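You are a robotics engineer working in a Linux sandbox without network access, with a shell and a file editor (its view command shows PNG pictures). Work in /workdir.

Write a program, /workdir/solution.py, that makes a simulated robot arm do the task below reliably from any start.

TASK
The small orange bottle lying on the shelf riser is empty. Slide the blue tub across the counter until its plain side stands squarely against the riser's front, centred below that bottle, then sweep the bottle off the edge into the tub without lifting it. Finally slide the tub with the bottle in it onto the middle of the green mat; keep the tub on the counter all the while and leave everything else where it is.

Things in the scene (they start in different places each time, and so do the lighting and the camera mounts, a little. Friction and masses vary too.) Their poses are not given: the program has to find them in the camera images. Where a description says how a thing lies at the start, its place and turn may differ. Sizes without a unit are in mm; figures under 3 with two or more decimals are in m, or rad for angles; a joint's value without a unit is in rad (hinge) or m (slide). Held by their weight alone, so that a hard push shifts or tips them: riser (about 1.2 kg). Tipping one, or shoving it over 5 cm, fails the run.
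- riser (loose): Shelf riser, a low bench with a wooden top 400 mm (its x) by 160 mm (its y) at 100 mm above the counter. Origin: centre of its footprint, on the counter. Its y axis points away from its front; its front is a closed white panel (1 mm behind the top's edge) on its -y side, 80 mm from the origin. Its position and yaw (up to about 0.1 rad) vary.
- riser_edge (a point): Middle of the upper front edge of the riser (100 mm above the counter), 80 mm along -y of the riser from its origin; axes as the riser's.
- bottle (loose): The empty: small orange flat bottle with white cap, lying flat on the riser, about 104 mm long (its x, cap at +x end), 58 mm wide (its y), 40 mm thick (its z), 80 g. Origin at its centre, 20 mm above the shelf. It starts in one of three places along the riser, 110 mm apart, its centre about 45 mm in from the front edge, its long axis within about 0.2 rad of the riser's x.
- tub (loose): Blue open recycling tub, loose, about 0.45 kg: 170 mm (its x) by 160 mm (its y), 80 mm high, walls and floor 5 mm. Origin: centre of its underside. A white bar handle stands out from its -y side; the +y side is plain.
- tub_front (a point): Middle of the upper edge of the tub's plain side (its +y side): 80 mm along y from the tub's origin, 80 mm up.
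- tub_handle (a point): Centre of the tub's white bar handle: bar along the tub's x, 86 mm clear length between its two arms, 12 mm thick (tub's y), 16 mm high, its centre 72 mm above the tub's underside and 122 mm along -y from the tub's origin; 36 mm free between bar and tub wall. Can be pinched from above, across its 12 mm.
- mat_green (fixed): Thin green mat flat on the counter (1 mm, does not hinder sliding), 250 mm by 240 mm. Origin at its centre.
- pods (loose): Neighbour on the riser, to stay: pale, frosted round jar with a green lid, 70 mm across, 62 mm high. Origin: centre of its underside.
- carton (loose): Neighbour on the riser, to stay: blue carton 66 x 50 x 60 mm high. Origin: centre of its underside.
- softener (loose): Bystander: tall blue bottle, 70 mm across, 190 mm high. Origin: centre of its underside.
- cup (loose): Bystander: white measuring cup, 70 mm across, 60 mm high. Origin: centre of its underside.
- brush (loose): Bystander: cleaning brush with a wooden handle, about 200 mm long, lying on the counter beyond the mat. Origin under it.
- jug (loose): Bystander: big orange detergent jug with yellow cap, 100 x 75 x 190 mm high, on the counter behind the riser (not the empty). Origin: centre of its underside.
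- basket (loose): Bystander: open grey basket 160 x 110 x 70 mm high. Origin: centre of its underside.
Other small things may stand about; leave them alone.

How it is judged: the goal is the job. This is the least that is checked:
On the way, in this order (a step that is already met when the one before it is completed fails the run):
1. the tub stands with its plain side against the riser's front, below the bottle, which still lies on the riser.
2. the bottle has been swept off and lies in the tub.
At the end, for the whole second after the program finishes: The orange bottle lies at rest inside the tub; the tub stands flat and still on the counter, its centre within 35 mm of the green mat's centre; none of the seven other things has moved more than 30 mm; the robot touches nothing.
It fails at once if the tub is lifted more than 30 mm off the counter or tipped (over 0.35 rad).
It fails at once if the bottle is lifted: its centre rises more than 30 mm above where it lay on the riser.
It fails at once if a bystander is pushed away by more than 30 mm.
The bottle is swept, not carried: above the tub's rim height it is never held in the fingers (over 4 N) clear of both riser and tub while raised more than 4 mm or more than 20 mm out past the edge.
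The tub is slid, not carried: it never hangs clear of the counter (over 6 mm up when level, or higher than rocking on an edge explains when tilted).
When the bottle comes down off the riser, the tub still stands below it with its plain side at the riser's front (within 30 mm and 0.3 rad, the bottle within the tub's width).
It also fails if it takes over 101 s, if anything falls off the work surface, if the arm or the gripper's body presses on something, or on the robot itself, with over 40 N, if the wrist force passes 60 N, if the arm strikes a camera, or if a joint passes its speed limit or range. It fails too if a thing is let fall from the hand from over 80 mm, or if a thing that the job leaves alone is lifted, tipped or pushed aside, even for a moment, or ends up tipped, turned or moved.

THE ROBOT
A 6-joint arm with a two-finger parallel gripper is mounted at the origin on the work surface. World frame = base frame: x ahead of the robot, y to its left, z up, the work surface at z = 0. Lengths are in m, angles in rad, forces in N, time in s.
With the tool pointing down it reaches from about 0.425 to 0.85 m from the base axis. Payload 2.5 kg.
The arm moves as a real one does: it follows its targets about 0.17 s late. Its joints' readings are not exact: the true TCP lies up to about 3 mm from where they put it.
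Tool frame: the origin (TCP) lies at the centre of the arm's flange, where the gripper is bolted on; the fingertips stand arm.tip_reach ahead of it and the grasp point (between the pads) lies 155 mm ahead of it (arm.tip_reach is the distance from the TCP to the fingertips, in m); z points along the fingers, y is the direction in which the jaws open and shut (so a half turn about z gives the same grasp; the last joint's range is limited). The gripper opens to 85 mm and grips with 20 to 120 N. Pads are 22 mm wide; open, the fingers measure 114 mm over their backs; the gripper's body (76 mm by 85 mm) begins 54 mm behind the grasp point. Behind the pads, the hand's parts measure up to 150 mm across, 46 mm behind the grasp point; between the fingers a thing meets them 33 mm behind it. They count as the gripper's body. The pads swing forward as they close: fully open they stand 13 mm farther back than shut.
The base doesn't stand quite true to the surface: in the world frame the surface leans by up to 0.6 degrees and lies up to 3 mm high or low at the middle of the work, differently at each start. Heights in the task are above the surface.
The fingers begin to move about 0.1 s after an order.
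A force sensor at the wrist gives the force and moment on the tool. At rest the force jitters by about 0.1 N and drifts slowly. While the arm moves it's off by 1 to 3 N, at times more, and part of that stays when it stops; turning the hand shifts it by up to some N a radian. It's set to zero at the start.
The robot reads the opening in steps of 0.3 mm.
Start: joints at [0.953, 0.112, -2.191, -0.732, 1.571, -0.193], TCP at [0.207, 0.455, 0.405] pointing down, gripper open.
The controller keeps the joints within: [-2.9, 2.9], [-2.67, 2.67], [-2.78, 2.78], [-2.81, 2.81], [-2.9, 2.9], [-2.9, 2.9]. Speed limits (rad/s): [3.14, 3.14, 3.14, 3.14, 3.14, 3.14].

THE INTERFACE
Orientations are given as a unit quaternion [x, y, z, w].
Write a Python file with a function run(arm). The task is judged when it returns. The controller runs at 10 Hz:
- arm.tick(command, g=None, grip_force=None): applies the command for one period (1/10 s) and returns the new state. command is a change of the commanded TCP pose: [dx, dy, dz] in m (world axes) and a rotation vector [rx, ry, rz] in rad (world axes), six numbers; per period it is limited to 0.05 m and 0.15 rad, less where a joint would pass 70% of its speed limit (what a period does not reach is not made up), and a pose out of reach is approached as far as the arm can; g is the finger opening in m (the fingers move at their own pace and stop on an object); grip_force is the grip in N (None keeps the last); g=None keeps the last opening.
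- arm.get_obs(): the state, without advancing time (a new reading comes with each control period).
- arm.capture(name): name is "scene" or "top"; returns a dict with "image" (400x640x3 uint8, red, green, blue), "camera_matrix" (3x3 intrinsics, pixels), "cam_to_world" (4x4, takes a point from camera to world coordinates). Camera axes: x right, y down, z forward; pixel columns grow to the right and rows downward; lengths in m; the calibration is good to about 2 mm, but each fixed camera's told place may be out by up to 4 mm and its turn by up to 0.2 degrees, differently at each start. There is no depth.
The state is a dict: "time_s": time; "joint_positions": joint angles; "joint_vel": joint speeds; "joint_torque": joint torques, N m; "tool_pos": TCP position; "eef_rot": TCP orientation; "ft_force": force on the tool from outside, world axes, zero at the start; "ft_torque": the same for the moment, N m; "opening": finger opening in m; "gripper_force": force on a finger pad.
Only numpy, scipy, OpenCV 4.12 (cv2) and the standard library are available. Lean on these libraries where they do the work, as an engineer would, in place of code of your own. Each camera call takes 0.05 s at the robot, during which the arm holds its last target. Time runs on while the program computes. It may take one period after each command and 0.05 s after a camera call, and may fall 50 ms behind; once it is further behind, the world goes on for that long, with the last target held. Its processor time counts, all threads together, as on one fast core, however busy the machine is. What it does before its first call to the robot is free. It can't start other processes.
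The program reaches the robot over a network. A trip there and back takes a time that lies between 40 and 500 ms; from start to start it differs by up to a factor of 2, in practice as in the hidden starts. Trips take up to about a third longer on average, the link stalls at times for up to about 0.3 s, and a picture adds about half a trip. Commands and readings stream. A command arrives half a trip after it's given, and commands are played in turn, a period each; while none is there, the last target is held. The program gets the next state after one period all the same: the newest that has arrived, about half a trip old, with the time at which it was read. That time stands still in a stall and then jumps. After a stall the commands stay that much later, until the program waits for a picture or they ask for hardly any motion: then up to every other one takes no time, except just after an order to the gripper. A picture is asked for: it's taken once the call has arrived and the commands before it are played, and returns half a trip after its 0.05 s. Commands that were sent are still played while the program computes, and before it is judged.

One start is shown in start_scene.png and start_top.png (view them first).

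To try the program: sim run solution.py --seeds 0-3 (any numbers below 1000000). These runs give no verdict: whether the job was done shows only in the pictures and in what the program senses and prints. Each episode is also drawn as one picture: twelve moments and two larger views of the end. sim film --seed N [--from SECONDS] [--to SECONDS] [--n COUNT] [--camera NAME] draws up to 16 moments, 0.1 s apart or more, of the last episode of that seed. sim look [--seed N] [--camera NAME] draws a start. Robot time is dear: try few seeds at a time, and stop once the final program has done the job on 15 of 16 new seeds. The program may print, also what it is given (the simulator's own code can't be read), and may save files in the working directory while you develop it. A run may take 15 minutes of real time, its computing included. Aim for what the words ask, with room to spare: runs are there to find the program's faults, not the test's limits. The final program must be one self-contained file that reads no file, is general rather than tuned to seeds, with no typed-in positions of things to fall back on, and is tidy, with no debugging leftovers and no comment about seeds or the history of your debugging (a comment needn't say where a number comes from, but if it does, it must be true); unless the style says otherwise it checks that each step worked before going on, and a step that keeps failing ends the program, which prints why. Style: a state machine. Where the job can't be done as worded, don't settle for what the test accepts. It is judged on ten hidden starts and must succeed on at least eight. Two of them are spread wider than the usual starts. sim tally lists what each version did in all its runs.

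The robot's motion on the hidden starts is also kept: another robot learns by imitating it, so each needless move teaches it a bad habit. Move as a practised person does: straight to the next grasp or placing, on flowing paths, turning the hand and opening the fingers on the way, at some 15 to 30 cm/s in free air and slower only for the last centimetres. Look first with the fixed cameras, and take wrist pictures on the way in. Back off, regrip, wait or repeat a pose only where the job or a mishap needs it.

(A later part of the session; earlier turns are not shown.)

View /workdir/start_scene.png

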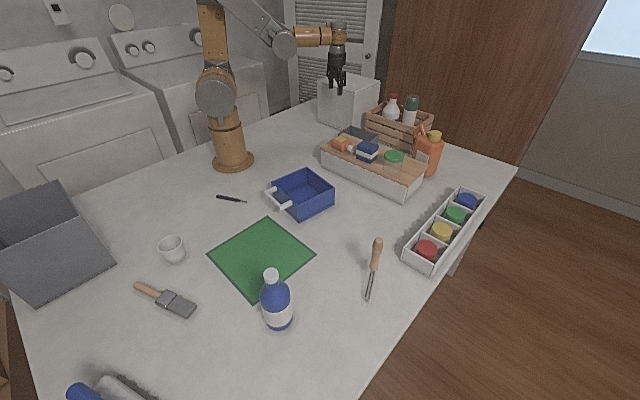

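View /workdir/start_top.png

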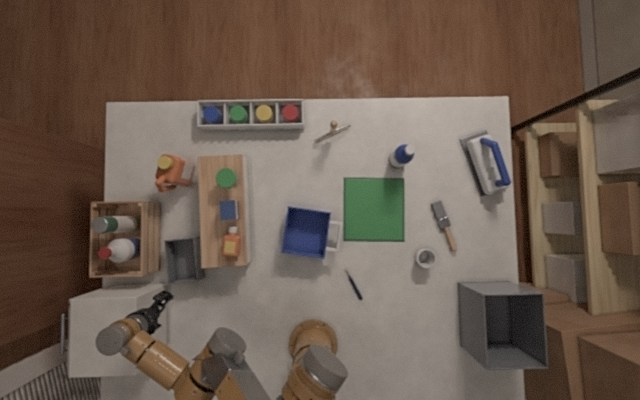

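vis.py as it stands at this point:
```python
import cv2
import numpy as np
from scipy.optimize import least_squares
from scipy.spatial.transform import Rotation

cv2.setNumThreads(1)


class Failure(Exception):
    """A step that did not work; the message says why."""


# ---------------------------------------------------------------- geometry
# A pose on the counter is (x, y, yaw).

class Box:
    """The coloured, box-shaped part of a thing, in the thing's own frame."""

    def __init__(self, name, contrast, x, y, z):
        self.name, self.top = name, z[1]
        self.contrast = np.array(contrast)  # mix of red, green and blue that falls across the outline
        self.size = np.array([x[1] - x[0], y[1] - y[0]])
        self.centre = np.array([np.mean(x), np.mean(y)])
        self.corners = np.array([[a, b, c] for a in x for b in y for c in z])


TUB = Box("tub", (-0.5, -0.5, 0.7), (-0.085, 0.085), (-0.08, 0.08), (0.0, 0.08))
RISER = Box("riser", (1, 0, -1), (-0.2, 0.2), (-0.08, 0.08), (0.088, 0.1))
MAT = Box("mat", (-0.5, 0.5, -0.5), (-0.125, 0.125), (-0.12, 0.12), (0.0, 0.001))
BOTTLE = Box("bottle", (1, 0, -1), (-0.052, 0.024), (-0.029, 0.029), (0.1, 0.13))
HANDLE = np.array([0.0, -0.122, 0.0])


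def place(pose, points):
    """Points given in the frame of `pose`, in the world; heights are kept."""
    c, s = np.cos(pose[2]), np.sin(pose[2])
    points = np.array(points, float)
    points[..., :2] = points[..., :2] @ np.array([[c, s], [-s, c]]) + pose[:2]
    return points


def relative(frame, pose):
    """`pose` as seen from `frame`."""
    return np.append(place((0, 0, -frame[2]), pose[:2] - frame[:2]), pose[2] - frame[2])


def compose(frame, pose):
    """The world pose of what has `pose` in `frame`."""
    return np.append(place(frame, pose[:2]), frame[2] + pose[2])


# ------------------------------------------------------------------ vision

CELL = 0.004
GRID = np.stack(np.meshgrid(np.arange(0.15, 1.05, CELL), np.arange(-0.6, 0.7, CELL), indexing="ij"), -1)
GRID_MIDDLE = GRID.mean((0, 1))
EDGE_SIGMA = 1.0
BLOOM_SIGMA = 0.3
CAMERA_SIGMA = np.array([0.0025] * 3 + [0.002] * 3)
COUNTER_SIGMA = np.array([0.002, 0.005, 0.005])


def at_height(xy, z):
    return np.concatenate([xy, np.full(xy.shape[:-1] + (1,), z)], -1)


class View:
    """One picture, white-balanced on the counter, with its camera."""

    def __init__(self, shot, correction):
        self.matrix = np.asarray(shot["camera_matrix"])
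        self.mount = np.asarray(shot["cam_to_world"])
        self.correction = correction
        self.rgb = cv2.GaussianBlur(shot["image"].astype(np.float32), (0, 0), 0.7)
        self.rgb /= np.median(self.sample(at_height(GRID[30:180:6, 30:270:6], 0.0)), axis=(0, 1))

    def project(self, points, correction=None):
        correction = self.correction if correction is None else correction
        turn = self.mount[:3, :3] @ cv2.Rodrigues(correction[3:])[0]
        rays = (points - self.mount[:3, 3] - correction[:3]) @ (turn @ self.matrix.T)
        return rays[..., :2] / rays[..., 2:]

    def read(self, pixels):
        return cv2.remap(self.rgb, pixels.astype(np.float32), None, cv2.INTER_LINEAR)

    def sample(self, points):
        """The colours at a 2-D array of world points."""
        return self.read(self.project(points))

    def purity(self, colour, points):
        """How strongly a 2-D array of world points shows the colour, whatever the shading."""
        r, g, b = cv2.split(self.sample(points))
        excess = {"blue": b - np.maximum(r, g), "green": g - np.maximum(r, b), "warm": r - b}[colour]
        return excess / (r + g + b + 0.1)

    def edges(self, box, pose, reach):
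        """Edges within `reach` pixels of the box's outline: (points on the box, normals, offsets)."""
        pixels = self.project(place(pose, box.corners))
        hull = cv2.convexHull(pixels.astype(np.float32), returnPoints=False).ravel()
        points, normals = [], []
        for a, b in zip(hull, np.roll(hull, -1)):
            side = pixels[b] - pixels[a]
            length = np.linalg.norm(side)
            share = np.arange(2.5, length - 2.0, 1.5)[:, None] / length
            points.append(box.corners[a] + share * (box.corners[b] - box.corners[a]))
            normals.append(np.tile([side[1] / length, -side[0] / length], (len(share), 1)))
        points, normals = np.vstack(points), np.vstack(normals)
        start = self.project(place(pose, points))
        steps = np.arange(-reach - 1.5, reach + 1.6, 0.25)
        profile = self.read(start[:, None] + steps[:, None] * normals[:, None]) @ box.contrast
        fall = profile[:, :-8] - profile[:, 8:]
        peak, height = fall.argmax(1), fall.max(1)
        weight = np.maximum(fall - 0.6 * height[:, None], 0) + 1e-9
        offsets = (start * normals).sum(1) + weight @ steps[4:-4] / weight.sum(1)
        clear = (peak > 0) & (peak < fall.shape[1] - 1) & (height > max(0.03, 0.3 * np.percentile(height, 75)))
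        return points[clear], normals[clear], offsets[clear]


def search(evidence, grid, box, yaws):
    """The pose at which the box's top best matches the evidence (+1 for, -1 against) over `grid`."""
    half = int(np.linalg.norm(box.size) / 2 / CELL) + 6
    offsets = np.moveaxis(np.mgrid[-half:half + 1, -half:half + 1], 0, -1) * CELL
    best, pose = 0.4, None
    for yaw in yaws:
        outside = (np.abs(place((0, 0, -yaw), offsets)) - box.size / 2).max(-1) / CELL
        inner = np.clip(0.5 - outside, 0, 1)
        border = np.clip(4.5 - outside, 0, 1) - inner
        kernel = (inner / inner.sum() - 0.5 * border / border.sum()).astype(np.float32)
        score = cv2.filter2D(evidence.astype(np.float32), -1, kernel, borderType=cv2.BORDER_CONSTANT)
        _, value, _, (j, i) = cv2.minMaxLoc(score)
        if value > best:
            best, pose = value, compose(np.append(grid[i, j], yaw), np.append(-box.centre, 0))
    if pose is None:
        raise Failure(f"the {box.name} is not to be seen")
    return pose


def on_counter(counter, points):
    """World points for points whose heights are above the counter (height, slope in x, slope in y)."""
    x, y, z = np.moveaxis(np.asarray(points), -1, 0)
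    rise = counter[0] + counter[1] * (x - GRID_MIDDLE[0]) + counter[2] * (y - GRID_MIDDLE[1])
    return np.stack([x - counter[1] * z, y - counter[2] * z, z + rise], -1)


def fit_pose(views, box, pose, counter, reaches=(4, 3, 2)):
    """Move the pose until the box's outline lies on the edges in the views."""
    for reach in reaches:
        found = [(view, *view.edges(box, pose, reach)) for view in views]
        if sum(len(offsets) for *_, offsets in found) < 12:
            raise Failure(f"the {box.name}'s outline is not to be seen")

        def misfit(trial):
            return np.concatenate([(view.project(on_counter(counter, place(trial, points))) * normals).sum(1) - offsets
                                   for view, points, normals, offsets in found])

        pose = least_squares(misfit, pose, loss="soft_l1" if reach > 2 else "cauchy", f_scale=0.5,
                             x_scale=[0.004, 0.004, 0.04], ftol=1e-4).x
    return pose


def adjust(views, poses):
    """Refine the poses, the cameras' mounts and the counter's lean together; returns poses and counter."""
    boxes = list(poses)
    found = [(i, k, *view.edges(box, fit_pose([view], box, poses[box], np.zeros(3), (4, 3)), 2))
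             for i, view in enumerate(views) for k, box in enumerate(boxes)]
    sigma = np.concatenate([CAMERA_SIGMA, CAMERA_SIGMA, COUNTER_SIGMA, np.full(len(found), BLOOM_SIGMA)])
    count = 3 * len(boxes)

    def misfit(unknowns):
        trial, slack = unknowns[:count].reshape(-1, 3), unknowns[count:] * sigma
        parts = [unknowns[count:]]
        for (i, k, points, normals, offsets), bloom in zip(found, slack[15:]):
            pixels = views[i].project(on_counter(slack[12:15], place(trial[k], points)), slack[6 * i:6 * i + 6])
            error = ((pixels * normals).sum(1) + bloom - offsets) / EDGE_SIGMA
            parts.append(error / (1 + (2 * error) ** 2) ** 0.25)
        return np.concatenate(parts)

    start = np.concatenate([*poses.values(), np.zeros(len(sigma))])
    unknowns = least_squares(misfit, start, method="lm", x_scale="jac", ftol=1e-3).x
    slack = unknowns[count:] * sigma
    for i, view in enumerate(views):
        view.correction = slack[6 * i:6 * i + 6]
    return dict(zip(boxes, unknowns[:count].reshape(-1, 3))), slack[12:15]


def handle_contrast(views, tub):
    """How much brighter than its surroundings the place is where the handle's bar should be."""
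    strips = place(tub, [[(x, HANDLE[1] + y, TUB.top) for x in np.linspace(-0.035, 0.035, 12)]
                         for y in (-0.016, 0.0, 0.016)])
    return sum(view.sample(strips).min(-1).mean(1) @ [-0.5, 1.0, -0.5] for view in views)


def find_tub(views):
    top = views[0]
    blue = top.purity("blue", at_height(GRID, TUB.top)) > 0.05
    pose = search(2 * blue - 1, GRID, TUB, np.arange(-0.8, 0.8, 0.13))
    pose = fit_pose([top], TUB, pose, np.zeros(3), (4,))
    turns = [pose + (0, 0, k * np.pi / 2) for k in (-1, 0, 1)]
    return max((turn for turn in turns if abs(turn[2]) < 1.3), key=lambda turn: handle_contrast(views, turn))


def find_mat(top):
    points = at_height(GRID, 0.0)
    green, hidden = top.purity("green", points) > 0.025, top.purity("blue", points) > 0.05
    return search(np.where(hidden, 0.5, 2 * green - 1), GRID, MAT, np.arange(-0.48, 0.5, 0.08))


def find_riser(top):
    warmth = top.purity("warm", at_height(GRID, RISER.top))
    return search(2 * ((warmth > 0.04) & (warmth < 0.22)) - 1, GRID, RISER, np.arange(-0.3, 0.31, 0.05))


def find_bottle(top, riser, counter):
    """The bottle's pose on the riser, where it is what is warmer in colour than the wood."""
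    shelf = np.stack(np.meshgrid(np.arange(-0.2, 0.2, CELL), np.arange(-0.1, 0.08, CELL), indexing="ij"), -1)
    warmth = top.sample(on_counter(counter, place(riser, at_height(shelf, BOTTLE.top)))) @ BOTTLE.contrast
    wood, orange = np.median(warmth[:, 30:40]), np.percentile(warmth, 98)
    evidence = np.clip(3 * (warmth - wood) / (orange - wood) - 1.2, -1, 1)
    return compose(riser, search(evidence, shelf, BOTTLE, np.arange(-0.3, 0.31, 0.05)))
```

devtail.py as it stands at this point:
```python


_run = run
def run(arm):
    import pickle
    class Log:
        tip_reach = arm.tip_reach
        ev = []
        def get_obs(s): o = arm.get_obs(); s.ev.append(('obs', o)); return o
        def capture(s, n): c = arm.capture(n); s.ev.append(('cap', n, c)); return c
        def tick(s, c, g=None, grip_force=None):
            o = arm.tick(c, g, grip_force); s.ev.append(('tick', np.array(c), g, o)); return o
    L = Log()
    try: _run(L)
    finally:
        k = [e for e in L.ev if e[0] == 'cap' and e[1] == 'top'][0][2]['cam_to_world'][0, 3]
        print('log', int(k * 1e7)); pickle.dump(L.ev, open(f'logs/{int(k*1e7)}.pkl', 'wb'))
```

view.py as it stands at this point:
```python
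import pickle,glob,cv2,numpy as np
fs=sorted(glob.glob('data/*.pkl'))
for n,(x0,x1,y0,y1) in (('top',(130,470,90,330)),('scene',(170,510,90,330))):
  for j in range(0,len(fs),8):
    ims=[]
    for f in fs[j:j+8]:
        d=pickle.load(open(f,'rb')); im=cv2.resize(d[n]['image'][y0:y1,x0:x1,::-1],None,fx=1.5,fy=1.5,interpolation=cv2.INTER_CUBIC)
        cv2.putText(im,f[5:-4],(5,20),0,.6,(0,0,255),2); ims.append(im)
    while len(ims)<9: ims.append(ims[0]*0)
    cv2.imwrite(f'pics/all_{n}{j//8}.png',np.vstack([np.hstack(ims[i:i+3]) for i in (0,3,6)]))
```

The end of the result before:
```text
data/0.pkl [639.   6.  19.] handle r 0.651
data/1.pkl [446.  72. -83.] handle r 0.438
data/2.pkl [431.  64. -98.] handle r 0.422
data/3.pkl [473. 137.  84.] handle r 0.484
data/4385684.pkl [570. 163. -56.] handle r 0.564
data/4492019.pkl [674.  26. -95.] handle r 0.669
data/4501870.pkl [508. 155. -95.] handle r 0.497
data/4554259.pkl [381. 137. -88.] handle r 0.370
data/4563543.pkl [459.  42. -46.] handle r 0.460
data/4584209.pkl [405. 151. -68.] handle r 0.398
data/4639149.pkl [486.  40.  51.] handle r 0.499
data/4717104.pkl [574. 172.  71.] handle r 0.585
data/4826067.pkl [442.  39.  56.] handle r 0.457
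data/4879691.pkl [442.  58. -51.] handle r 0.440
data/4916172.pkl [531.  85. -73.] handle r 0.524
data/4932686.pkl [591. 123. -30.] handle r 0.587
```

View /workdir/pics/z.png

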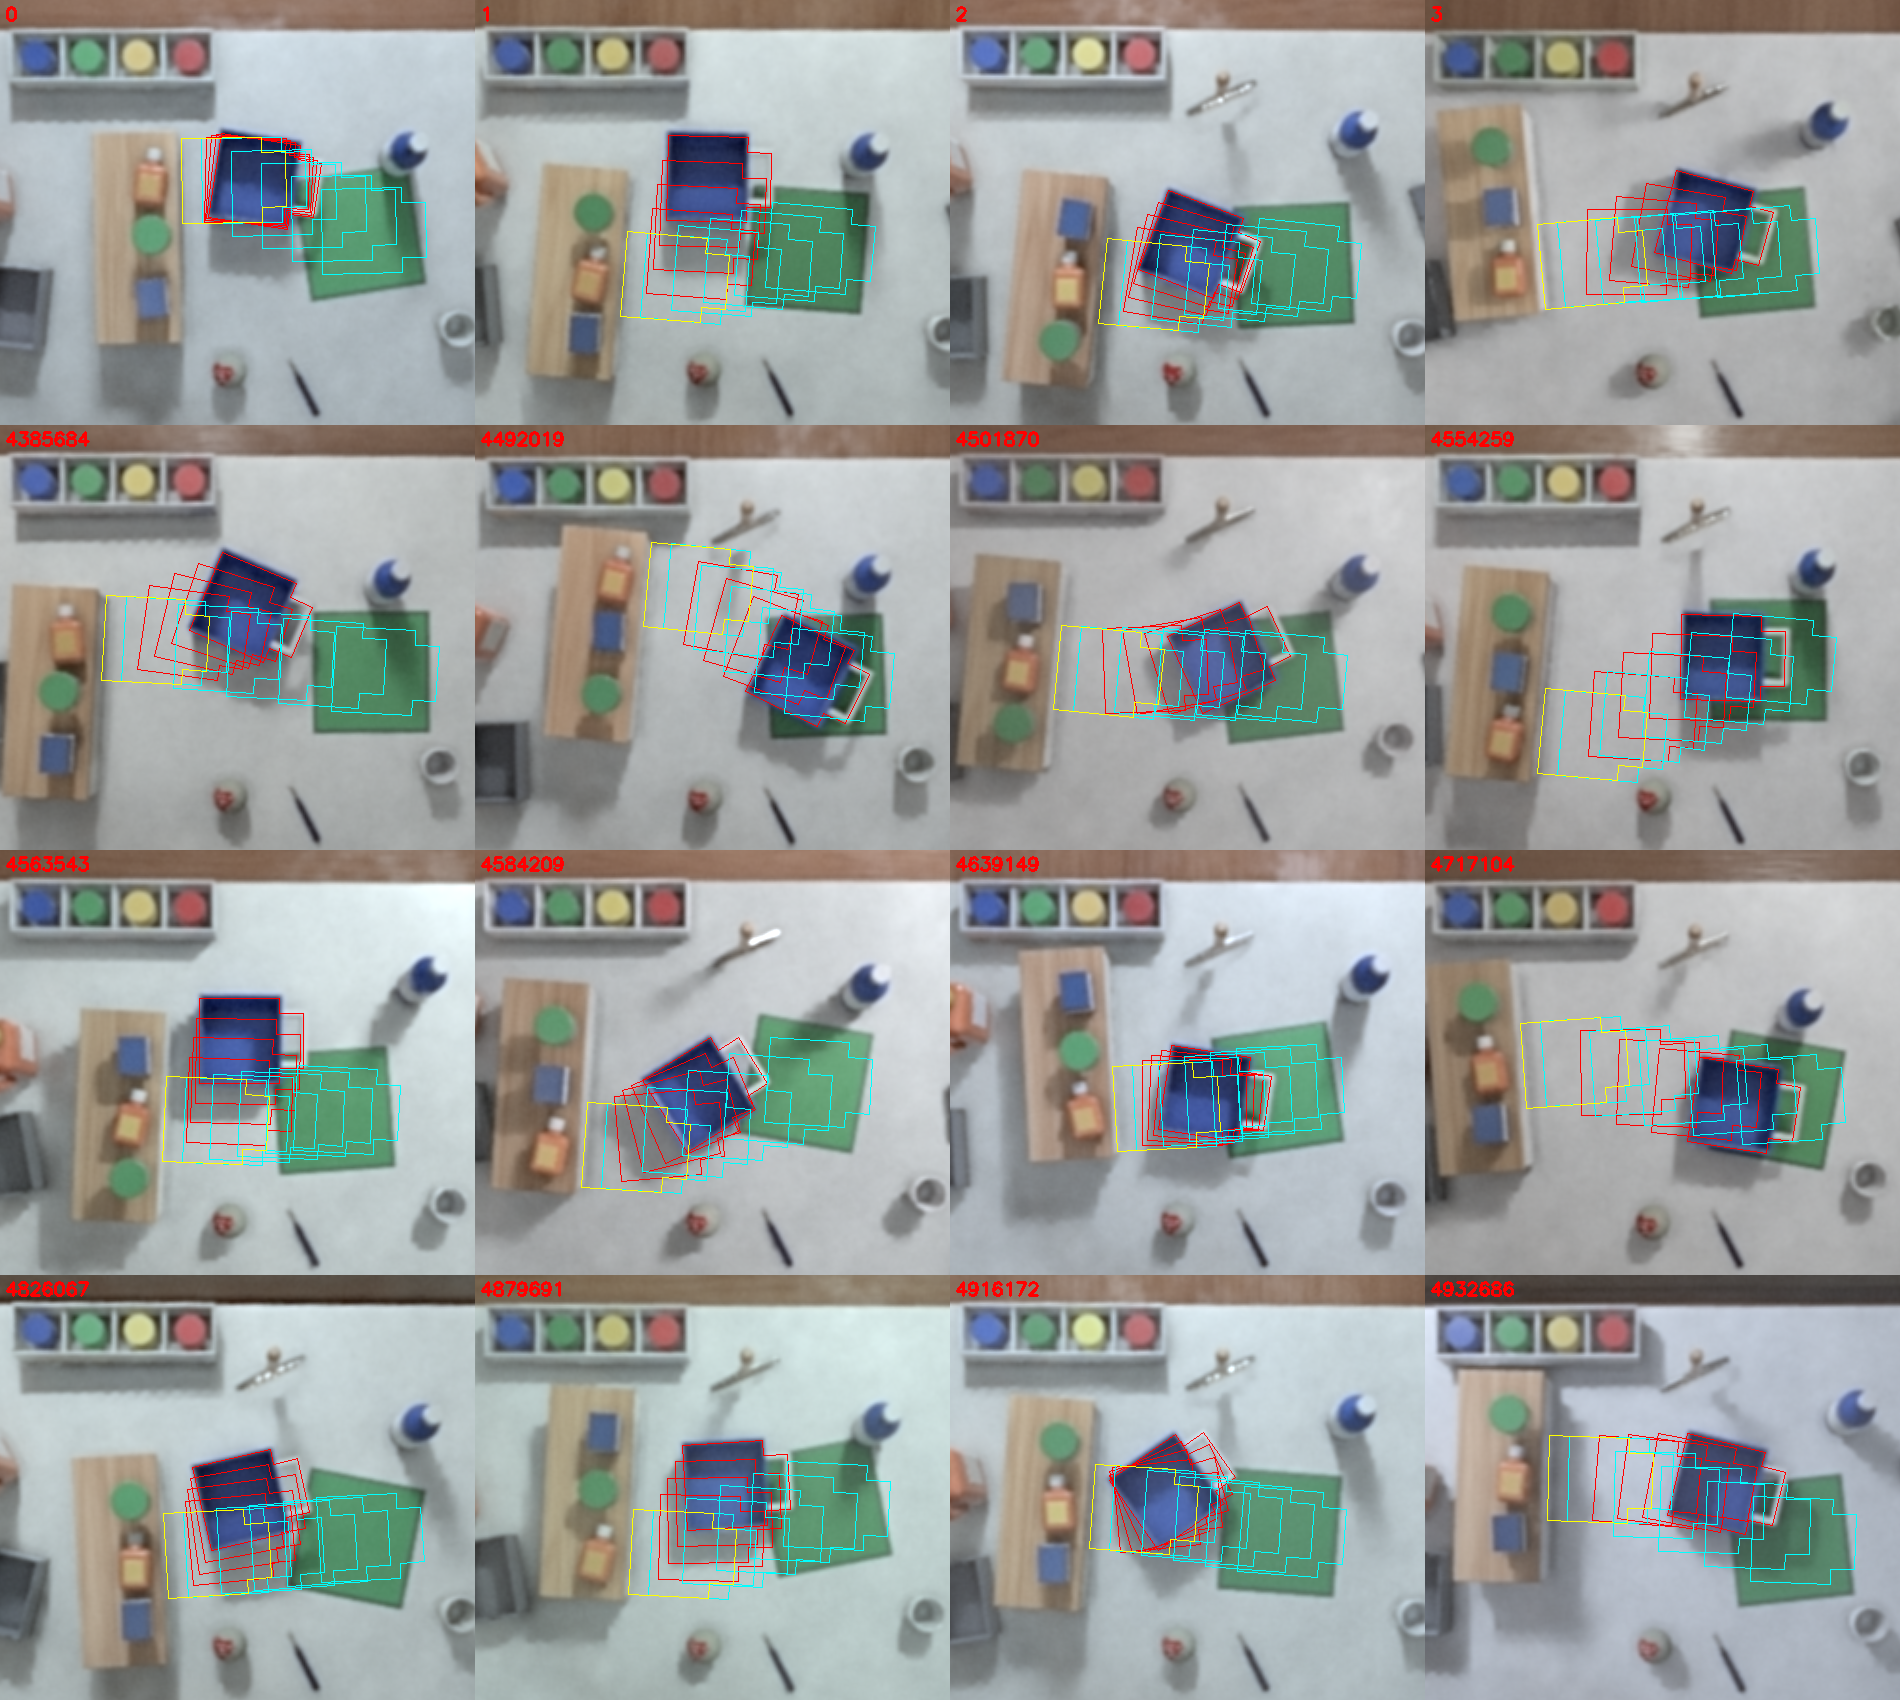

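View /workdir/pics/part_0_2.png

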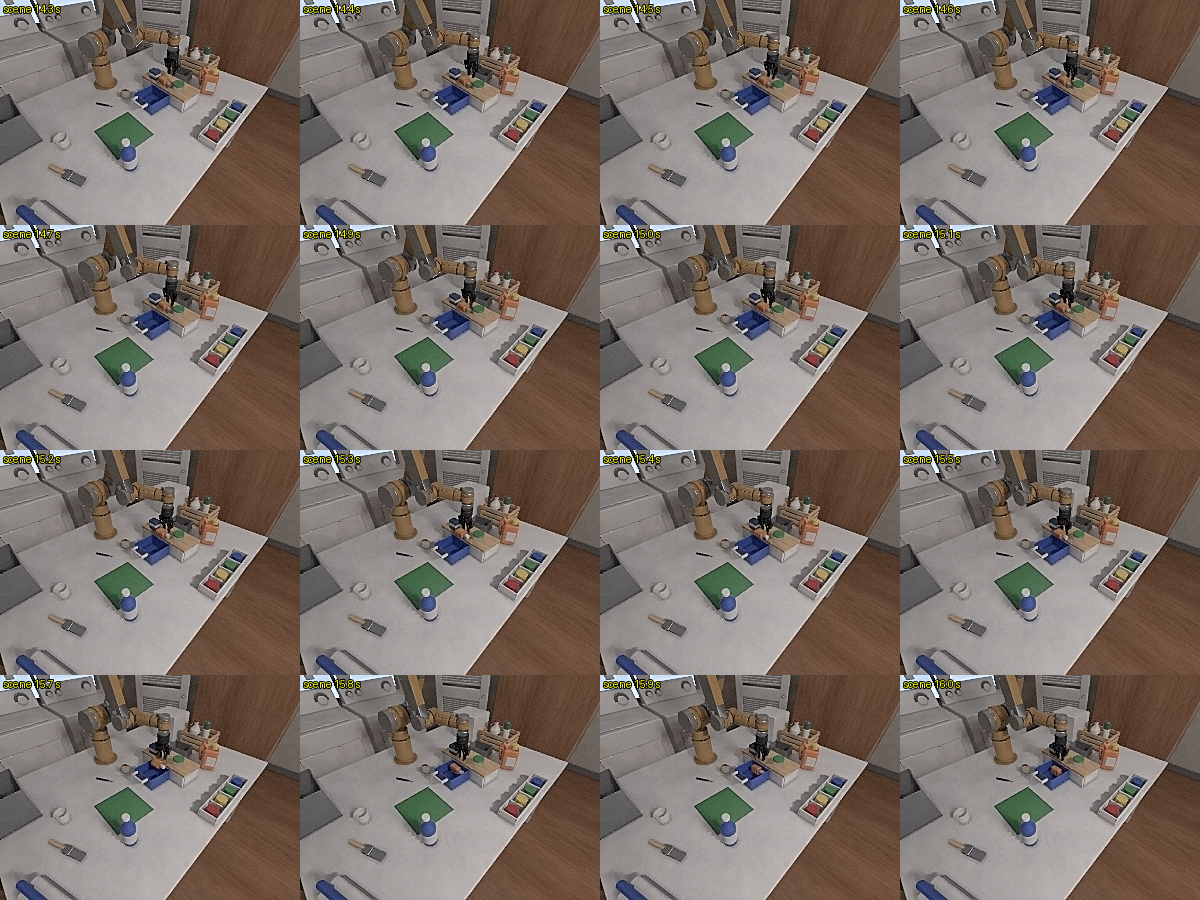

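```bash
cd /workdir; cat > solution.py <<'E'
"""Sweep the empty bottle off the riser into the tub, then slide the tub onto the mat.

States: survey -> reach -> pinch -> dock -> sweep -> pinch -> deliver -> withdraw.
Each state checks its own work; a mishap leads to `recover`, and a state that
keeps failing ends the program. Pictures after the first two are taken while
the fingers close or open, when the hand stands still anyway.
"""
from collections import Counter, deque

import cv2
import numpy as np
from scipy.optimize import least_squares
from scipy.spatial.transform import Rotation

cv2.setNumThreads(1)


class Failure(Exception):
    """A step did not work; the message says why."""


# ---------------------------------------------------------------- geometry
# A pose on the counter is (x, y, yaw).

class Box:
    """The coloured, box-shaped part of a thing, in the thing's own frame."""

    def __init__(self, name, contrast, x, y, z):
        self.name, self.top = name, z[1]
        self.contrast = np.array(contrast)  # mix of red, green and blue that is higher on it than around it
        self.size = np.array([x[1] - x[0], y[1] - y[0]])
        self.centre = np.array([np.mean(x), np.mean(y)])
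        self.corners = np.array([[a, b, c] for a in x for b in y for c in z])


TUB = Box("tub", (-0.5, -0.5, 0.7), (-0.085, 0.085), (-0.08, 0.08), (0.0, 0.08))
RISER = Box("riser", (1, 0, -1), (-0.2, 0.2), (-0.08, 0.08), (0.088, 0.1))
MAT = Box("mat", (-0.5, 0.5, -0.5), (-0.125, 0.125), (-0.12, 0.12), (0.0, 0.001))
BOTTLE = Box("bottle", (1, 0, -1), (-0.052, 0.024), (-0.029, 0.029), (0.1, 0.13))
HANDLE = (0.0, -0.122, 0.0)  # the bar, in the tub's frame
EDGE_Y = -0.08               # the front edge, in the riser's frame
DOCK_Y = -0.159              # the tub's centre when it touches the front panel, in the riser's frame


def place(pose, points):
    """Points given in the frame of `pose`, in the world; heights are kept."""
    c, s = np.cos(pose[2]), np.sin(pose[2])
    points = np.array(points, float)
    points[..., :2] = points[..., :2] @ np.array([[c, s], [-s, c]]) + pose[:2]
    return points


def compose(frame, pose):
    """The world pose of what has `pose` in `frame`."""
    return np.append(place(frame, pose[:2]), frame[2] + pose[2])


def relative(frame, pose):
    """The world pose `pose` as seen from `frame`."""
    return np.append(place((0, 0, -frame[2]), pose[:2] - frame[:2]), pose[2] - frame[2])


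def at_height(xy, z):
    return np.concatenate([xy, np.full(xy.shape[:-1] + (1,), z)], -1)


# ------------------------------------------------------------------ vision

CELL = 0.004


def grid(x, y):
    return np.stack(np.meshgrid(np.arange(*x, CELL), np.arange(*y, CELL), indexing="ij"), -1)


WORKSPACE = grid((0.15, 1.05), (-0.6, 0.7))
MIDDLE = WORKSPACE.mean((0, 1))
SHELF = grid((-0.2, 0.2), (-0.1, 0.08))
TUB_INSIDE = grid((-0.08, 0.08), (-0.075, 0.075))
LEVEL = np.zeros(3)

# Expected errors: a camera's place and turn, the counter's height and slopes, an outline's swelling in pixels.
CAMERA_SIGMA = np.array([0.0025] * 3 + [0.002] * 3)
COUNTER_SIGMA = np.array([0.002, 0.005, 0.005])
SWELLING_SIGMA = 0.3


def on_counter(counter, points):
    """World points for points whose heights are above the counter (height, slope in x, slope in y)."""
    x, y, z = np.moveaxis(points, -1, 0)
    rise = counter[0] + counter[1] * (x - MIDDLE[0]) + counter[2] * (y - MIDDLE[1])
    return np.stack([x - counter[1] * z, y - counter[2] * z, z + rise], -1)


class View:
    """One picture, white-balanced on the counter, with its camera and a correction to that camera's mount."""

    def __init__(self, shot, correction):
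        self.matrix = np.asarray(shot["camera_matrix"])
        self.mount = np.asarray(shot["cam_to_world"])
        self.correction = correction
        self.rgb = cv2.GaussianBlur(shot["image"].astype(np.float32), (0, 0), 0.7)
        self.rgb /= np.median(self.sample(at_height(WORKSPACE[30:180:6, 30:270:6], 0.0)), axis=(0, 1))

    def project(self, points, correction=None):
        correction = self.correction if correction is None else correction
        turn = self.mount[:3, :3] @ cv2.Rodrigues(correction[3:])[0]
        rays = (points - self.mount[:3, 3] - correction[:3]) @ (turn @ self.matrix.T)
        return rays[..., :2] / rays[..., 2:]

    def read(self, pixels):
        return cv2.remap(self.rgb, pixels.astype(np.float32), None, cv2.INTER_LINEAR)

    def sample(self, points):
        """The colours at a 2-D array of world points."""
        return self.read(self.project(points))

    def purity(self, colour, points):
        """How strongly a 2-D array of world points shows the colour, whatever the shading."""
        r, g, b = cv2.split(self.sample(points))
        excess = {"blue": b - np.maximum(r, g), "green": g - np.maximum(r, b), "warm": r - b,
                  "orange": r - g - np.maximum(g - b, 0)}[colour]
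        return excess / (r + g + b + 0.1)

    def edges(self, box, pose, reach):
        """Edges within `reach` pixels of the box's outline: (points on the box, normals, offsets along them)."""
        pixels = self.project(place(pose, box.corners))
        hull = cv2.convexHull(pixels.astype(np.float32), returnPoints=False).ravel()
        points, normals = [], []
        for a, b in zip(hull, np.roll(hull, -1)):
            side = pixels[b] - pixels[a]
            length = np.linalg.norm(side)
            share = np.arange(2.5, length - 2.0, 1.5)[:, None] / length
            points.append(box.corners[a] + share * (box.corners[b] - box.corners[a]))
            normals.append(np.tile([side[1] / length, -side[0] / length], (len(share), 1)))
        points, normals = np.vstack(points), np.vstack(normals)
        start = self.project(place(pose, points))
        steps = np.arange(-reach - 1.5, reach + 1.6, 0.25)
        profile = self.read(start[:, None] + steps[:, None] * normals[:, None]) @ box.contrast
        fall = profile[:, :-8] - profile[:, 8:]
        peak, height = fall.argmax(1), fall.max(1)
        weight = np.maximum(fall - 0.6 * height[:, None], 0) + 1e-9
        offsets = (start * normals).sum(1) + weight @ steps[4:-4] / weight.sum(1)
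        clear = (peak > 0) & (peak < fall.shape[1] - 1) & (height > max(0.03, 0.3 * np.percentile(height, 75)))
        return points[clear], normals[clear], offsets[clear]


def search(evidence, cells, box, yaws):
    """The pose at which the box's top best matches the evidence (+1 for, -1 against) in the grid `cells`."""
    half = int(np.linalg.norm(box.size) / 2 / CELL) + 6
    offsets = np.moveaxis(np.mgrid[-half:half + 1, -half:half + 1], 0, -1) * CELL
    best, pose = 0.4, None
    for yaw in yaws:
        outside = (np.abs(place((0, 0, -yaw), offsets)) - box.size / 2).max(-1) / CELL
        inner = np.clip(0.5 - outside, 0, 1)
        border = np.clip(4.5 - outside, 0, 1) - inner
        kernel = (inner / inner.sum() - 0.5 * border / border.sum()).astype(np.float32)
        score = cv2.filter2D(evidence.astype(np.float32), -1, kernel, borderType=cv2.BORDER_CONSTANT)
        _, value, _, (j, i) = cv2.minMaxLoc(score)
        if value > best:
            best, pose = value, compose(np.append(cells[i, j], yaw), np.append(-box.centre, 0))
    if pose is None:
        raise Failure(f"the {box.name} is not to be seen")
    return pose


def fit_pose(view, box, pose, counter=LEVEL, reaches=(4, 3, 2)):
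    """Move the pose until the box's outline lies on the edges in the view."""
    for reach in reaches:
        points, normals, offsets = view.edges(box, pose, reach)
        if len(offsets) < 12:
            raise Failure(f"the {box.name}'s outline is not to be seen")

        def misfit(trial):
            return (view.project(on_counter(counter, place(trial, points))) * normals).sum(1) - offsets

        pose = least_squares(misfit, pose, loss="soft_l1" if reach > 2 else "cauchy", f_scale=0.5,
                             x_scale=[0.004, 0.004, 0.04], ftol=1e-4).x
    return pose


def adjust(views, poses):
    """Refine the poses, both views' corrections and the counter's lean together; returns poses and counter."""
    found = [(i, k, *view.edges(box, fit_pose(view, box, pose, reaches=(4, 3)), 2))
             for i, view in enumerate(views) for k, (box, pose) in enumerate(poses.items())]
    sigma = np.concatenate([CAMERA_SIGMA, CAMERA_SIGMA, COUNTER_SIGMA, np.full(len(found), SWELLING_SIGMA)])
    count = 3 * len(poses)

    def unpack(unknowns):
        mounts, counter, swellings = np.split(unknowns[count:] * sigma, [12, 15])
        return unknowns[:count].reshape(-1, 3), mounts.reshape(2, 6), counter, swellings

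    def misfit(unknowns):
        trial, mounts, counter, swellings = unpack(unknowns)
        parts = [unknowns[count:]]
        for (i, k, points, normals, offsets), swelling in zip(found, swellings):
            pixels = views[i].project(on_counter(counter, place(trial[k], points)), mounts[i])
            error = (pixels * normals).sum(1) + swelling - offsets
            parts.append(error / (1 + (2 * error) ** 2) ** 0.25)  # stray edges count less
        return np.concatenate(parts)

    start = np.concatenate([*poses.values(), np.zeros(len(sigma))])
    fitted, mounts, counter, _ = unpack(least_squares(misfit, start, method="lm", x_scale="jac", ftol=1e-3).x)
    for view, mount in zip(views, mounts):
        view.correction = mount
    return fitted, counter


def handle_contrast(views, tub):
    """How much brighter than its surroundings the place is where the handle's bar should be."""
    strips = place(tub, [[(x, HANDLE[1] + y, TUB.top) for x in np.linspace(-0.035, 0.035, 12)]
                         for y in (-0.016, 0.0, 0.016)])
    return sum(view.sample(strips).min(-1).mean(1) @ [-0.5, 1.0, -0.5] for view in views)


def find_tub(top, scene):
    """The tub is nearly square, so the handle decides between its quarter turns."""
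    blue = top.purity("blue", at_height(WORKSPACE, TUB.top)) > 0.05
    pose = search(2 * blue - 1, WORKSPACE, TUB, np.arange(-0.8, 0.8, 0.13))
    pose = fit_pose(top, TUB, pose, reaches=(4,))
    turns = [pose + (0, 0, k * np.pi / 2) for k in (-1, 0, 1)]
    return max((turn for turn in turns if abs(turn[2]) < 1.3), key=lambda turn: handle_contrast((top, scene), turn))


def find_mat(top):
    """The tub may stand on the mat, so what it hides counts a little in favour."""
    points = at_height(WORKSPACE, 0.0)
    green, hidden = top.purity("green", points) > 0.025, top.purity("blue", points) > 0.05
    return search(np.where(hidden, 0.5, 2 * green - 1), WORKSPACE, MAT, np.arange(-0.48, 0.5, 0.08))


def find_riser(top):
    warmth = top.purity("warm", at_height(WORKSPACE, RISER.top))
    return search(2 * ((warmth > 0.04) & (warmth < 0.22)) - 1, WORKSPACE, RISER, np.arange(-0.3, 0.31, 0.05))


def find_bottle(top, riser, counter):
    """The bottle's pose in the riser's frame: on the shelf it is what is warmer in colour than the wood."""
    warmth = top.sample(on_counter(counter, place(riser, at_height(SHELF, BOTTLE.top)))) @ BOTTLE.contrast
    wood, orange = np.median(warmth[:, 30:40]), np.percentile(warmth, 98)
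    evidence = np.clip(3 * (warmth - wood) / (orange - wood) - 1.2, -1, 1)
    return search(evidence, SHELF, BOTTLE, np.arange(-0.3, 0.31, 0.05))


def shows_bottle(view, frame, cells, z):
    """Whether some square centimetres of the bottle's orange show over the cells, given in `frame`."""
    return (view.purity("orange", place(frame, at_height(cells, z))) > 0.04).sum() * CELL ** 2 > 3e-4


# ------------------------------------------------------------------ motion
# A hand pose is (x, y, z, yaw, lean): the grasp point, the turn about the
# vertical, and the fingers' lean about the jaws' axis towards the hand's -x.

PERIOD = 0.1
START_TCP = (0.207, 0.455, 0.405)
GRASP_REACH = 0.155
PATH_METRIC = np.array([1, 1, 1, 0.21, 0.21])  # path length per m and per rad
ACCELERATION = 0.55
FORCE_LIMIT = 30.0
PRESS, PRESS_GAIN = 3.0, 3e-5                  # N on the tub while it slides; m per N and period


def trajectory(start, legs):
    """Hand poses, one per period, along legs given as (end pose, speed, rounding of the corner there)."""
    ends, speeds, roundings = zip(*legs)
    corners = np.array([start, *ends]) * PATH_METRIC
    spans = np.diff(corners, axis=0)
    radii = np.array([0.0, *roundings[:-1], 0.0])[:, None]
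    units = spans / (np.maximum(np.linalg.norm(spans, axis=1, keepdims=True), radii[:-1] + radii[1:]) + 1e-9)
    entries, exits = corners[:-1] + units * radii[:-1], corners[1:] - units * radii[1:]
    share = np.linspace(0, 1, 40)[:, None]
    points, limits = [], []
    for i, speed in enumerate(speeds):
        points.append(entries[i] + share * (exits[i] - entries[i]))
        limits.append(np.full(len(share), speed))
        if i + 1 < len(legs):
            points.append((1 - share) ** 2 * exits[i] + 2 * share * (1 - share) * corners[i + 1]
                          + share ** 2 * entries[i + 1])
            limits.append(np.linspace(speed, speeds[i + 1], len(share)))
    points, limits = np.vstack(points), np.concatenate(limits)
    distance = np.append(0, np.cumsum(np.linalg.norm(np.diff(points, axis=0), axis=1)))
    limits[[0, -1]] = 0
    speed = np.sqrt((limits ** 2 + 2 * ACCELERATION * np.abs(distance[:, None] - distance)).min(1))
    time = np.append(0, np.cumsum(2 * np.diff(distance) / (speed[1:] + speed[:-1] + 1e-9)))
    ticks = np.linspace(0, time[-1], int(time[-1] / PERIOD) + 2)[1:]
    return np.column_stack([np.interp(ticks, time, column) for column in points.T]) / PATH_METRIC


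def flange(pose):
    """The TCP's position and orientation for a hand pose."""
    turn = Rotation.from_euler("xyz", [np.pi, pose[4], pose[3]])
    return pose[:3] - turn.apply([0, 0, GRASP_REACH]), turn


class Hand:
    """Streams hand poses to the arm and keeps the last one commanded."""

    def __init__(self, arm):
        self.arm = arm
        self.state = arm.get_obs()
        x_axis = Rotation.from_quat(self.state["eef_rot"]).apply([1, 0, 0])
        self.pose = np.append(np.subtract(START_TCP, (0, 0, GRASP_REACH)), [np.arctan2(x_axis[1], x_axis[0]), 0.0])

    def step(self, pose, opening=None, grip=None):
        (old_tcp, old_turn), (tcp, turn) = flange(self.pose), flange(pose)
        self.state = self.arm.tick(np.append(tcp - old_tcp, (turn * old_turn.inv()).as_rotvec()), opening, grip)
        self.pose = pose

    def hold(self, periods, opening=None, grip=None):
        for _ in range(periods):
            self.step(self.pose, opening, grip)

    def move(self, legs, opening=None, free_force=None):
        """Follow the legs, backing off from an obstacle.

        Given `free_force`, the upward force read before gripping, the height
        gives way so that the hand keeps pressing lightly on what it holds.
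        """
        trail, give = deque(maxlen=5), 0.0
        for pose in trajectory(self.pose, legs):
            if free_force is not None:
                give += PRESS_GAIN * (self.state["ft_force"][2] - free_force - PRESS)
                pose[2] += np.clip(give, -0.006, 0.006)
            trail.appendleft(self.pose)
            self.step(pose, opening)
            opening = None
            if np.linalg.norm(self.state["ft_force"]) > FORCE_LIMIT:
                for earlier in trail:
                    self.step(earlier)
                raise Failure("the hand ran into something")


# --------------------------------------------------------------------- job

FAST, BRISK, SLIDE, CAREFUL, CREEP = 0.29, 0.2, 0.17, 0.08, 0.025
OPEN = 0.034          # leaves each finger equally far from the bar and the tub's wall
GRIP = 40.0
PINCH_Z = 0.075       # heights of the grasp point above the counter
OVER_HANDLE_Z = 0.115
SWEEP_Z = 0.129
OVER_TUB_Z = 0.16
OVER_BOTTLE_Z = 0.195
OVER_ALL_Z = 0.25
INNER_REACH = 0.43    # nearer the base than this, the hand leans to keep the elbow from folding up
SQUARE_ON = 0.02      # the tub's last stretch, straight at the riser
DOCK_PRESS = 0.001
MAX_FAILURES = 3


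class Job:
    """The state machine: each state is a method that returns the next state, or None at the end."""

    def __init__(self, arm):
        self.arm, self.hand = arm, Hand(arm)
        self.corrections = {"top": np.zeros(6), "scene": np.zeros(6)}
        self.failures = Counter()
        self.tub = self.mat = self.riser = self.bottle = self.counter = None
        self.camera_shift = np.zeros(2)  # where the cameras put a thing, less where the arm finds it
        self.free_force = 0.0
        self.lean = 0.0
        self.swept = False

    def run(self):
        state = self.survey
        while state is not None:
            try:
                state = state()
            except Failure as failure:
                state = self.retry(state, failure, self.survey if state == self.survey else self.recover)

    def retry(self, state, reason, then):
        """Count a failure of `state` and return the state to go on with."""
        self.failures[state] += 1
        if self.failures[state] >= MAX_FAILURES:
            print(f"Giving up in {state.__name__}: {reason}.")
            self.hand.hold(3, OPEN)
            return None
        print(f"Trying again after {state.__name__}: {reason}.")
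        return then

    def look(self, camera):
        return View(self.arm.capture(camera), self.corrections[camera])

    def hand_pose(self, pose, z, lean=0.0):
        point = on_counter(self.counter, np.append(pose[:2] - self.camera_shift, z))
        return np.append(point, [pose[2], lean])

    def at_handle(self, tub, z=PINCH_Z):
        return self.hand_pose(compose(tub, HANDLE), z, self.lean)

    def docked(self, gap=0.0):
        """The tub's pose below the bottle, `gap` away from the riser."""
        return compose(self.riser, (self.bottle[0], DOCK_Y - gap, 0.0))

    def onto_handle(self):
        """The legs that end a move by coming down over the bar."""
        return [(self.at_handle(self.tub, OVER_HANDLE_Z), BRISK, 0.0), (self.at_handle(self.tub), CAREFUL, 0.0)]

    def bend(self, away):
        """The tub's pose at the bend of its way between the dock and the pose `away`.

        The way runs diagonally near the riser and straight across the open
        counter, and leaves the tub's corners room to turn.
        """
        near = self.docked(SQUARE_ON)
        x, y, yaw = relative(near, away)
        run = min(abs(x), abs(y))
        x, y = (x, -run) if SQUARE_ON < run < abs(y) else (x / 2, y / 2)
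        overhang = place((0, 0, yaw / 2), TUB.corners)[:, 1].max() - TUB.size[1] / 2
        return compose(near, (x, min(y, -overhang), yaw / 2))

    def slide(self, legs):
        """Slide the pinched tub along legs of tub poses, let go of it and see where it stands."""
        self.hand.move([(self.at_handle(tub) + (0, 0, self.hand.pose[2] - self.at_handle(self.tub)[2], 0, 0), *rest)
                        for tub, *rest in legs], free_force=self.free_force)
        self.hand.hold(2)
        self.hand.hold(1, OPEN)
        self.tub = fit_pose(self.look("top"), TUB, legs[-1][0], self.counter)

    def survey(self):
        top, scene = self.look("top"), self.look("scene")
        rough = {TUB: find_tub(top, scene), MAT: find_mat(top), RISER: find_riser(top)}
        (self.tub, self.mat, self.riser), self.counter = adjust((top, scene), rough)
        self.corrections = {"top": top.correction, "scene": scene.correction}
        self.bottle = find_bottle(top, self.riser, self.counter)
        nearest = min(np.linalg.norm(compose(tub, HANDLE)[:2]) for tub in (self.tub, self.docked()))
        self.lean = np.clip((INNER_REACH - nearest) / 0.22, 0.0, 0.45)
        return self.reach

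    def reach(self):
        """Go to the handle, swinging round the base where the straight way passes too close to it."""
        above = self.at_handle(self.tub, OVER_ALL_Z)
        legs = [(above, FAST, 0.13), *self.onto_handle()]
        halfway = (self.hand.pose + above) / 2
        radius = np.linalg.norm(halfway[:2])
        if radius < INNER_REACH and np.linalg.norm(above[:2] - halfway[:2]) > 0.1:
            halfway[:2] *= (2 * INNER_REACH - radius) / radius
            legs.insert(0, (halfway, FAST, 0.25))
        self.hand.move(legs, OPEN)
        return self.pinch

    def pinch(self):
        """Close on the bar. That draws the tub to the hand, which shows how far the cameras are out."""
        self.free_force = self.hand.state["ft_force"][2]
        self.hand.hold(4, 0.0, GRIP)
        top = self.look("top")
        self.hand.state = self.arm.get_obs()
        for _ in range(10):
            if self.hand.state["gripper_force"] > GRIP / 4:
                break
            self.hand.hold(1)
        if not 0.008 < self.hand.state["opening"] < 0.016:
            raise Failure("the fingers did not close on the handle's bar")
        self.tub = fit_pose(top, TUB, self.tub, self.counter)
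        self.camera_shift = compose(self.tub, HANDLE)[:2] - self.hand.pose[:2]
        if not self.swept:
            return self.dock
        if shows_bottle(top, self.tub, TUB_INSIDE, 0.04):
            return self.deliver
        if shows_bottle(top, self.riser, SHELF, BOTTLE.top):
            self.bottle, self.swept = find_bottle(top, self.riser, self.counter), False
            return self.retry(self.sweep, "the bottle is still on the riser", self.dock)
        if shows_bottle(self.look("scene"), self.tub, TUB_INSIDE, TUB.top):
            return self.deliver
        return self.retry(self.sweep, "the bottle is to be seen neither in the tub nor on the riser", self.pinch)

    def dock(self):
        legs = [(self.docked(0.005), CAREFUL, 0.0), (self.docked(-DOCK_PRESS), CREEP, 0.0)]
        if np.linalg.norm(relative(self.docked(), self.tub) * (1, 1, 0.1)) > SQUARE_ON:
            legs = [(self.bend(self.tub), SLIDE, 0.1), (self.docked(SQUARE_ON), SLIDE, 0.015), *legs]
        self.slide(legs)
        aside, depth, yaw = relative(self.docked(), self.tub)
        if abs(aside) > 0.012 or depth < -0.004 or abs(yaw) > 0.05:
            return self.retry(self.dock, "the tub is not squarely against the riser below the bottle", self.pinch)
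        return self.sweep

    def sweep(self):
        """Push the bottle over the edge with both fingers side by side, and flow on back to the handle."""
        def on_shelf(y, z):
            return self.hand_pose(compose(self.riser, (self.bottle[0] - 0.01, y, np.pi / 2)), z)

        behind = self.bottle[1] + BOTTLE.size[1] / 2 + 0.03
        self.swept = True
        self.hand.move([(self.at_handle(self.tub, OVER_TUB_Z + 0.02), FAST, 0.065),
                        (on_shelf(behind, OVER_BOTTLE_Z), FAST, 0.035),
                        (on_shelf(behind, SWEEP_Z), 0.13, 0.01),
                        (on_shelf(EDGE_Y - 0.015, SWEEP_Z), CAREFUL, 0.015),
                        (self.at_handle(self.tub, OVER_TUB_Z + 0.02), FAST, 0.06),
                        *self.onto_handle()])
        return self.pinch

    def deliver(self):
        goal = np.append(self.mat[:2], self.tub[2])
        legs = [(goal, SLIDE, 0.0)]
        if relative(self.docked(SQUARE_ON), self.tub)[1] > 0:
            legs = [(self.docked(SQUARE_ON), SLIDE, 0.015), (self.bend(goal), SLIDE, 0.1), *legs]
        self.slide(legs)
        if np.linalg.norm(self.tub[:2] - self.mat[:2]) > 0.015:
            return self.retry(self.deliver, "the tub is not on the middle of the mat", self.pinch)
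        return self.withdraw

    def withdraw(self):
        self.rise(OVER_TUB_Z)
        print("Done: the bottle is in the tub and the tub is on the mat.")

    def recover(self):
        """Let go, get clear and find the tub afresh."""
        self.hand.hold(4, OPEN)
        self.rise(OVER_ALL_Z)
        self.hand.hold(2)
        top = self.look("top")
        self.tub = fit_pose(top, TUB, find_tub(top, self.look("scene")), self.counter)
        return self.reach

    def rise(self, z):
        pose = self.hand.pose.copy()
        pose[2] = max(pose[2], z)
        self.hand.move([(pose, BRISK, 0.0)])


def run(arm):
    Job(arm).run()
E
cat > devtail.py <<'E'


_run = run
def run(arm):
    import pickle
    np.set_printoptions(precision=1, suppress=True, linewidth=200)
    class Log:
        tip_reach = arm.tip_reach
        ev = []
        def get_obs(s): o = arm.get_obs(); s.ev.append(('obs', o)); return o
        def capture(s, n): c = arm.capture(n); s.ev.append(('cap', n, c)); return c
        def tick(s, c, g=None, grip_force=None):
            o = arm.tick(c, g, grip_force); s.ev.append(('tick', np.array(c), g, o)); return o
    L = Log()
    j = Job(L)
    def wrap(name):
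        f = getattr(j, name)
        def g():
            n0 = len(L.ev); r = f(); O = [e[3] for e in L.ev[n0:] if e[0] == 'tick']
            s = ''
            if O:
                F = np.array([o['ft_force'] for o in O]); s = 'Fz %.1f..%.1f Fxy %.1f q3 %.2f' % (F[:, 2].min(), F[:, 2].max(), np.linalg.norm(F[:, :2], axis=1).max(), min(o['joint_positions'][2] for o in O))
            if name == 'survey': print('tub', j.tub * 1e3, 'riser', j.riser * 1e3, 'bottle', j.bottle * 1e3, 'lean %.2f' % j.lean)
            if name == 'pinch': print(' pinch shift', j.camera_shift * 1e3, s)
            if name == 'dock':
                v = View([e for e in L.ev if e[0] == 'cap'][-1][2], j.corrections['top'])
                print(' dock', relative(j.docked(), j.tub) * 1e3, 'riser moved', relative(j.riser, fit_pose(v, RISER, j.riser, j.counter)) * 1e3, s)
            if name == 'sweep': print(' sweep', s)
            if name == 'deliver': print(' deliver', (j.tub - j.mat)[:2] * 1e3, s)
            return r
        g.__name__ = name; setattr(j, name, g)
    for n in ('survey', 'pinch', 'dock', 'sweep', 'deliver'): wrap(n)
    try: j.run()
    finally:
        k = [e for e in L.ev if e[0] == 'cap' and e[1] == 'top'][0][2]['cam_to_world'][0, 3]
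        print('log', int(k * 1e7)); pickle.dump(L.ev, open(f'logs/{int(k*1e7)}.pkl', 'wb'))
E
cat > t5.py <<'E'
import pickle,glob
from solution import *
class A:
    def __init__(s,d): s.d=d
    def get_obs(s): return s.d['obs']
    def capture(s,n): return s.d[n]
def area(v,fr,c,z): return [int((v.purity("orange", place(fr, at_height(c, z))) > t).sum()*.16) for t in(.02,.04,.06)]
for f in sorted(glob.glob('data/*.pkl')):
    j=Job(A(pickle.load(open(f,'rb')))); j.survey(); v=j.look('top'); print(f,area(v,j.riser,SHELF,.13),area(v,j.tub,TUB_INSIDE,.04),area(v,np.array([0.,0,0]),TUB_INSIDE,.3),round(j.lean,2))
for f in ('4546179','4573815'):
    C=[e[2] for e in pickle.load(open(f'logs/{f}.pkl','rb')) if e[0]=='cap']
    j=Job(A({'obs':pickle.load(open('data/0.pkl','rb'))['obs'],'top':C[0],'scene':C[1]})); j.survey()
    for k in (4,6): print([ (area(View(C[k+i],np.zeros(6)),j.riser,SHELF,.13),area(View(C[k+i],np.zeros(6)),j.docked(),TUB_INSIDE,.04+.04*i)) for i in(0,1)])
E
python3 t5.py; sim look --seed 4; for s in 5 6 7 8 9 10 11 12 13 14 15; do sim look --seed $s --camera top >/dev/null; done; ls pics
```

```text
data/0.pkl [32, 14, 0] [0, 0, 0] [0, 0, 0] 0.0
data/1.pkl [25, 5, 0] [0, 0, 0] [0, 0, 0] 0.0
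data/2.pkl [48, 12, 0] [0, 0, 0] [0, 0, 0] 0.03
data/3.pkl [36, 20, 5] [0, 0, 0] [0, 0, 0] 0.0
data/4385684.pkl [39, 17, 0] [0, 0, 0] [0, 0, 0] 0.0
data/4492019.pkl [61, 32, 14] [0, 0, 0] [0, 0, 0] 0.0
data/4501870.pkl [43, 28, 13] [0, 0, 0] [0, 0, 0] 0.0
data/4554259.pkl [42, 26, 11] [0, 0, 0] [0, 0, 0] 0.27
data/4563543.pkl [31, 16, 7] [0, 0, 0] [0, 0, 0] 0.0
data/4584209.pkl [69, 30, 7] [0, 0, 0] [0, 0, 0] 0.15
data/4639149.pkl [68, 29, 5] [0, 0, 0] [0, 0, 0] 0.0
data/4717104.pkl [63, 32, 16] [0, 0, 0] [0, 0, 0] 0.0
data/4826067.pkl [33, 10, 0] [0, 0, 0] [0, 0, 0] 0.0
data/4879691.pkl [10, 0, 0] [0, 0, 0] [0, 0, 0] 0.0
data/4916172.pkl [23, 5, 0] [0, 0, 0] [0, 0, 0] 0.0
data/4932686.pkl [60, 21, 0] [0, 0, 0] [0, 0, 0] 0.0
[([29, 4, 0], [2, 0, 0]), ([65, 44, 17], [0, 0, 0])]
[([19, 9, 6], [51, 45, 26]), ([8, 2, 0], [75, 61, 37])]
[([39, 17, 1], [2, 0, 0]), ([54, 39, 26], [0, 0, 0])]
[([12, 10, 8], [46, 42, 37]), ([0, 0, 0], [69, 59, 50])]
picture: /workdir/pics/look_3.png
all_scene0.png
all_scene1.png
all_top0.png
all_top1.png
film_18_2.png
film_18_3.png
look_1.png
look_10.png
look_11.png
look_12.png
look_13.png
look_14.png
look_3.png
look_4.png
look_5.png
look_6.png
look_7.png
look_8.png
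look_9.png
part_0_2.png
z.png
```

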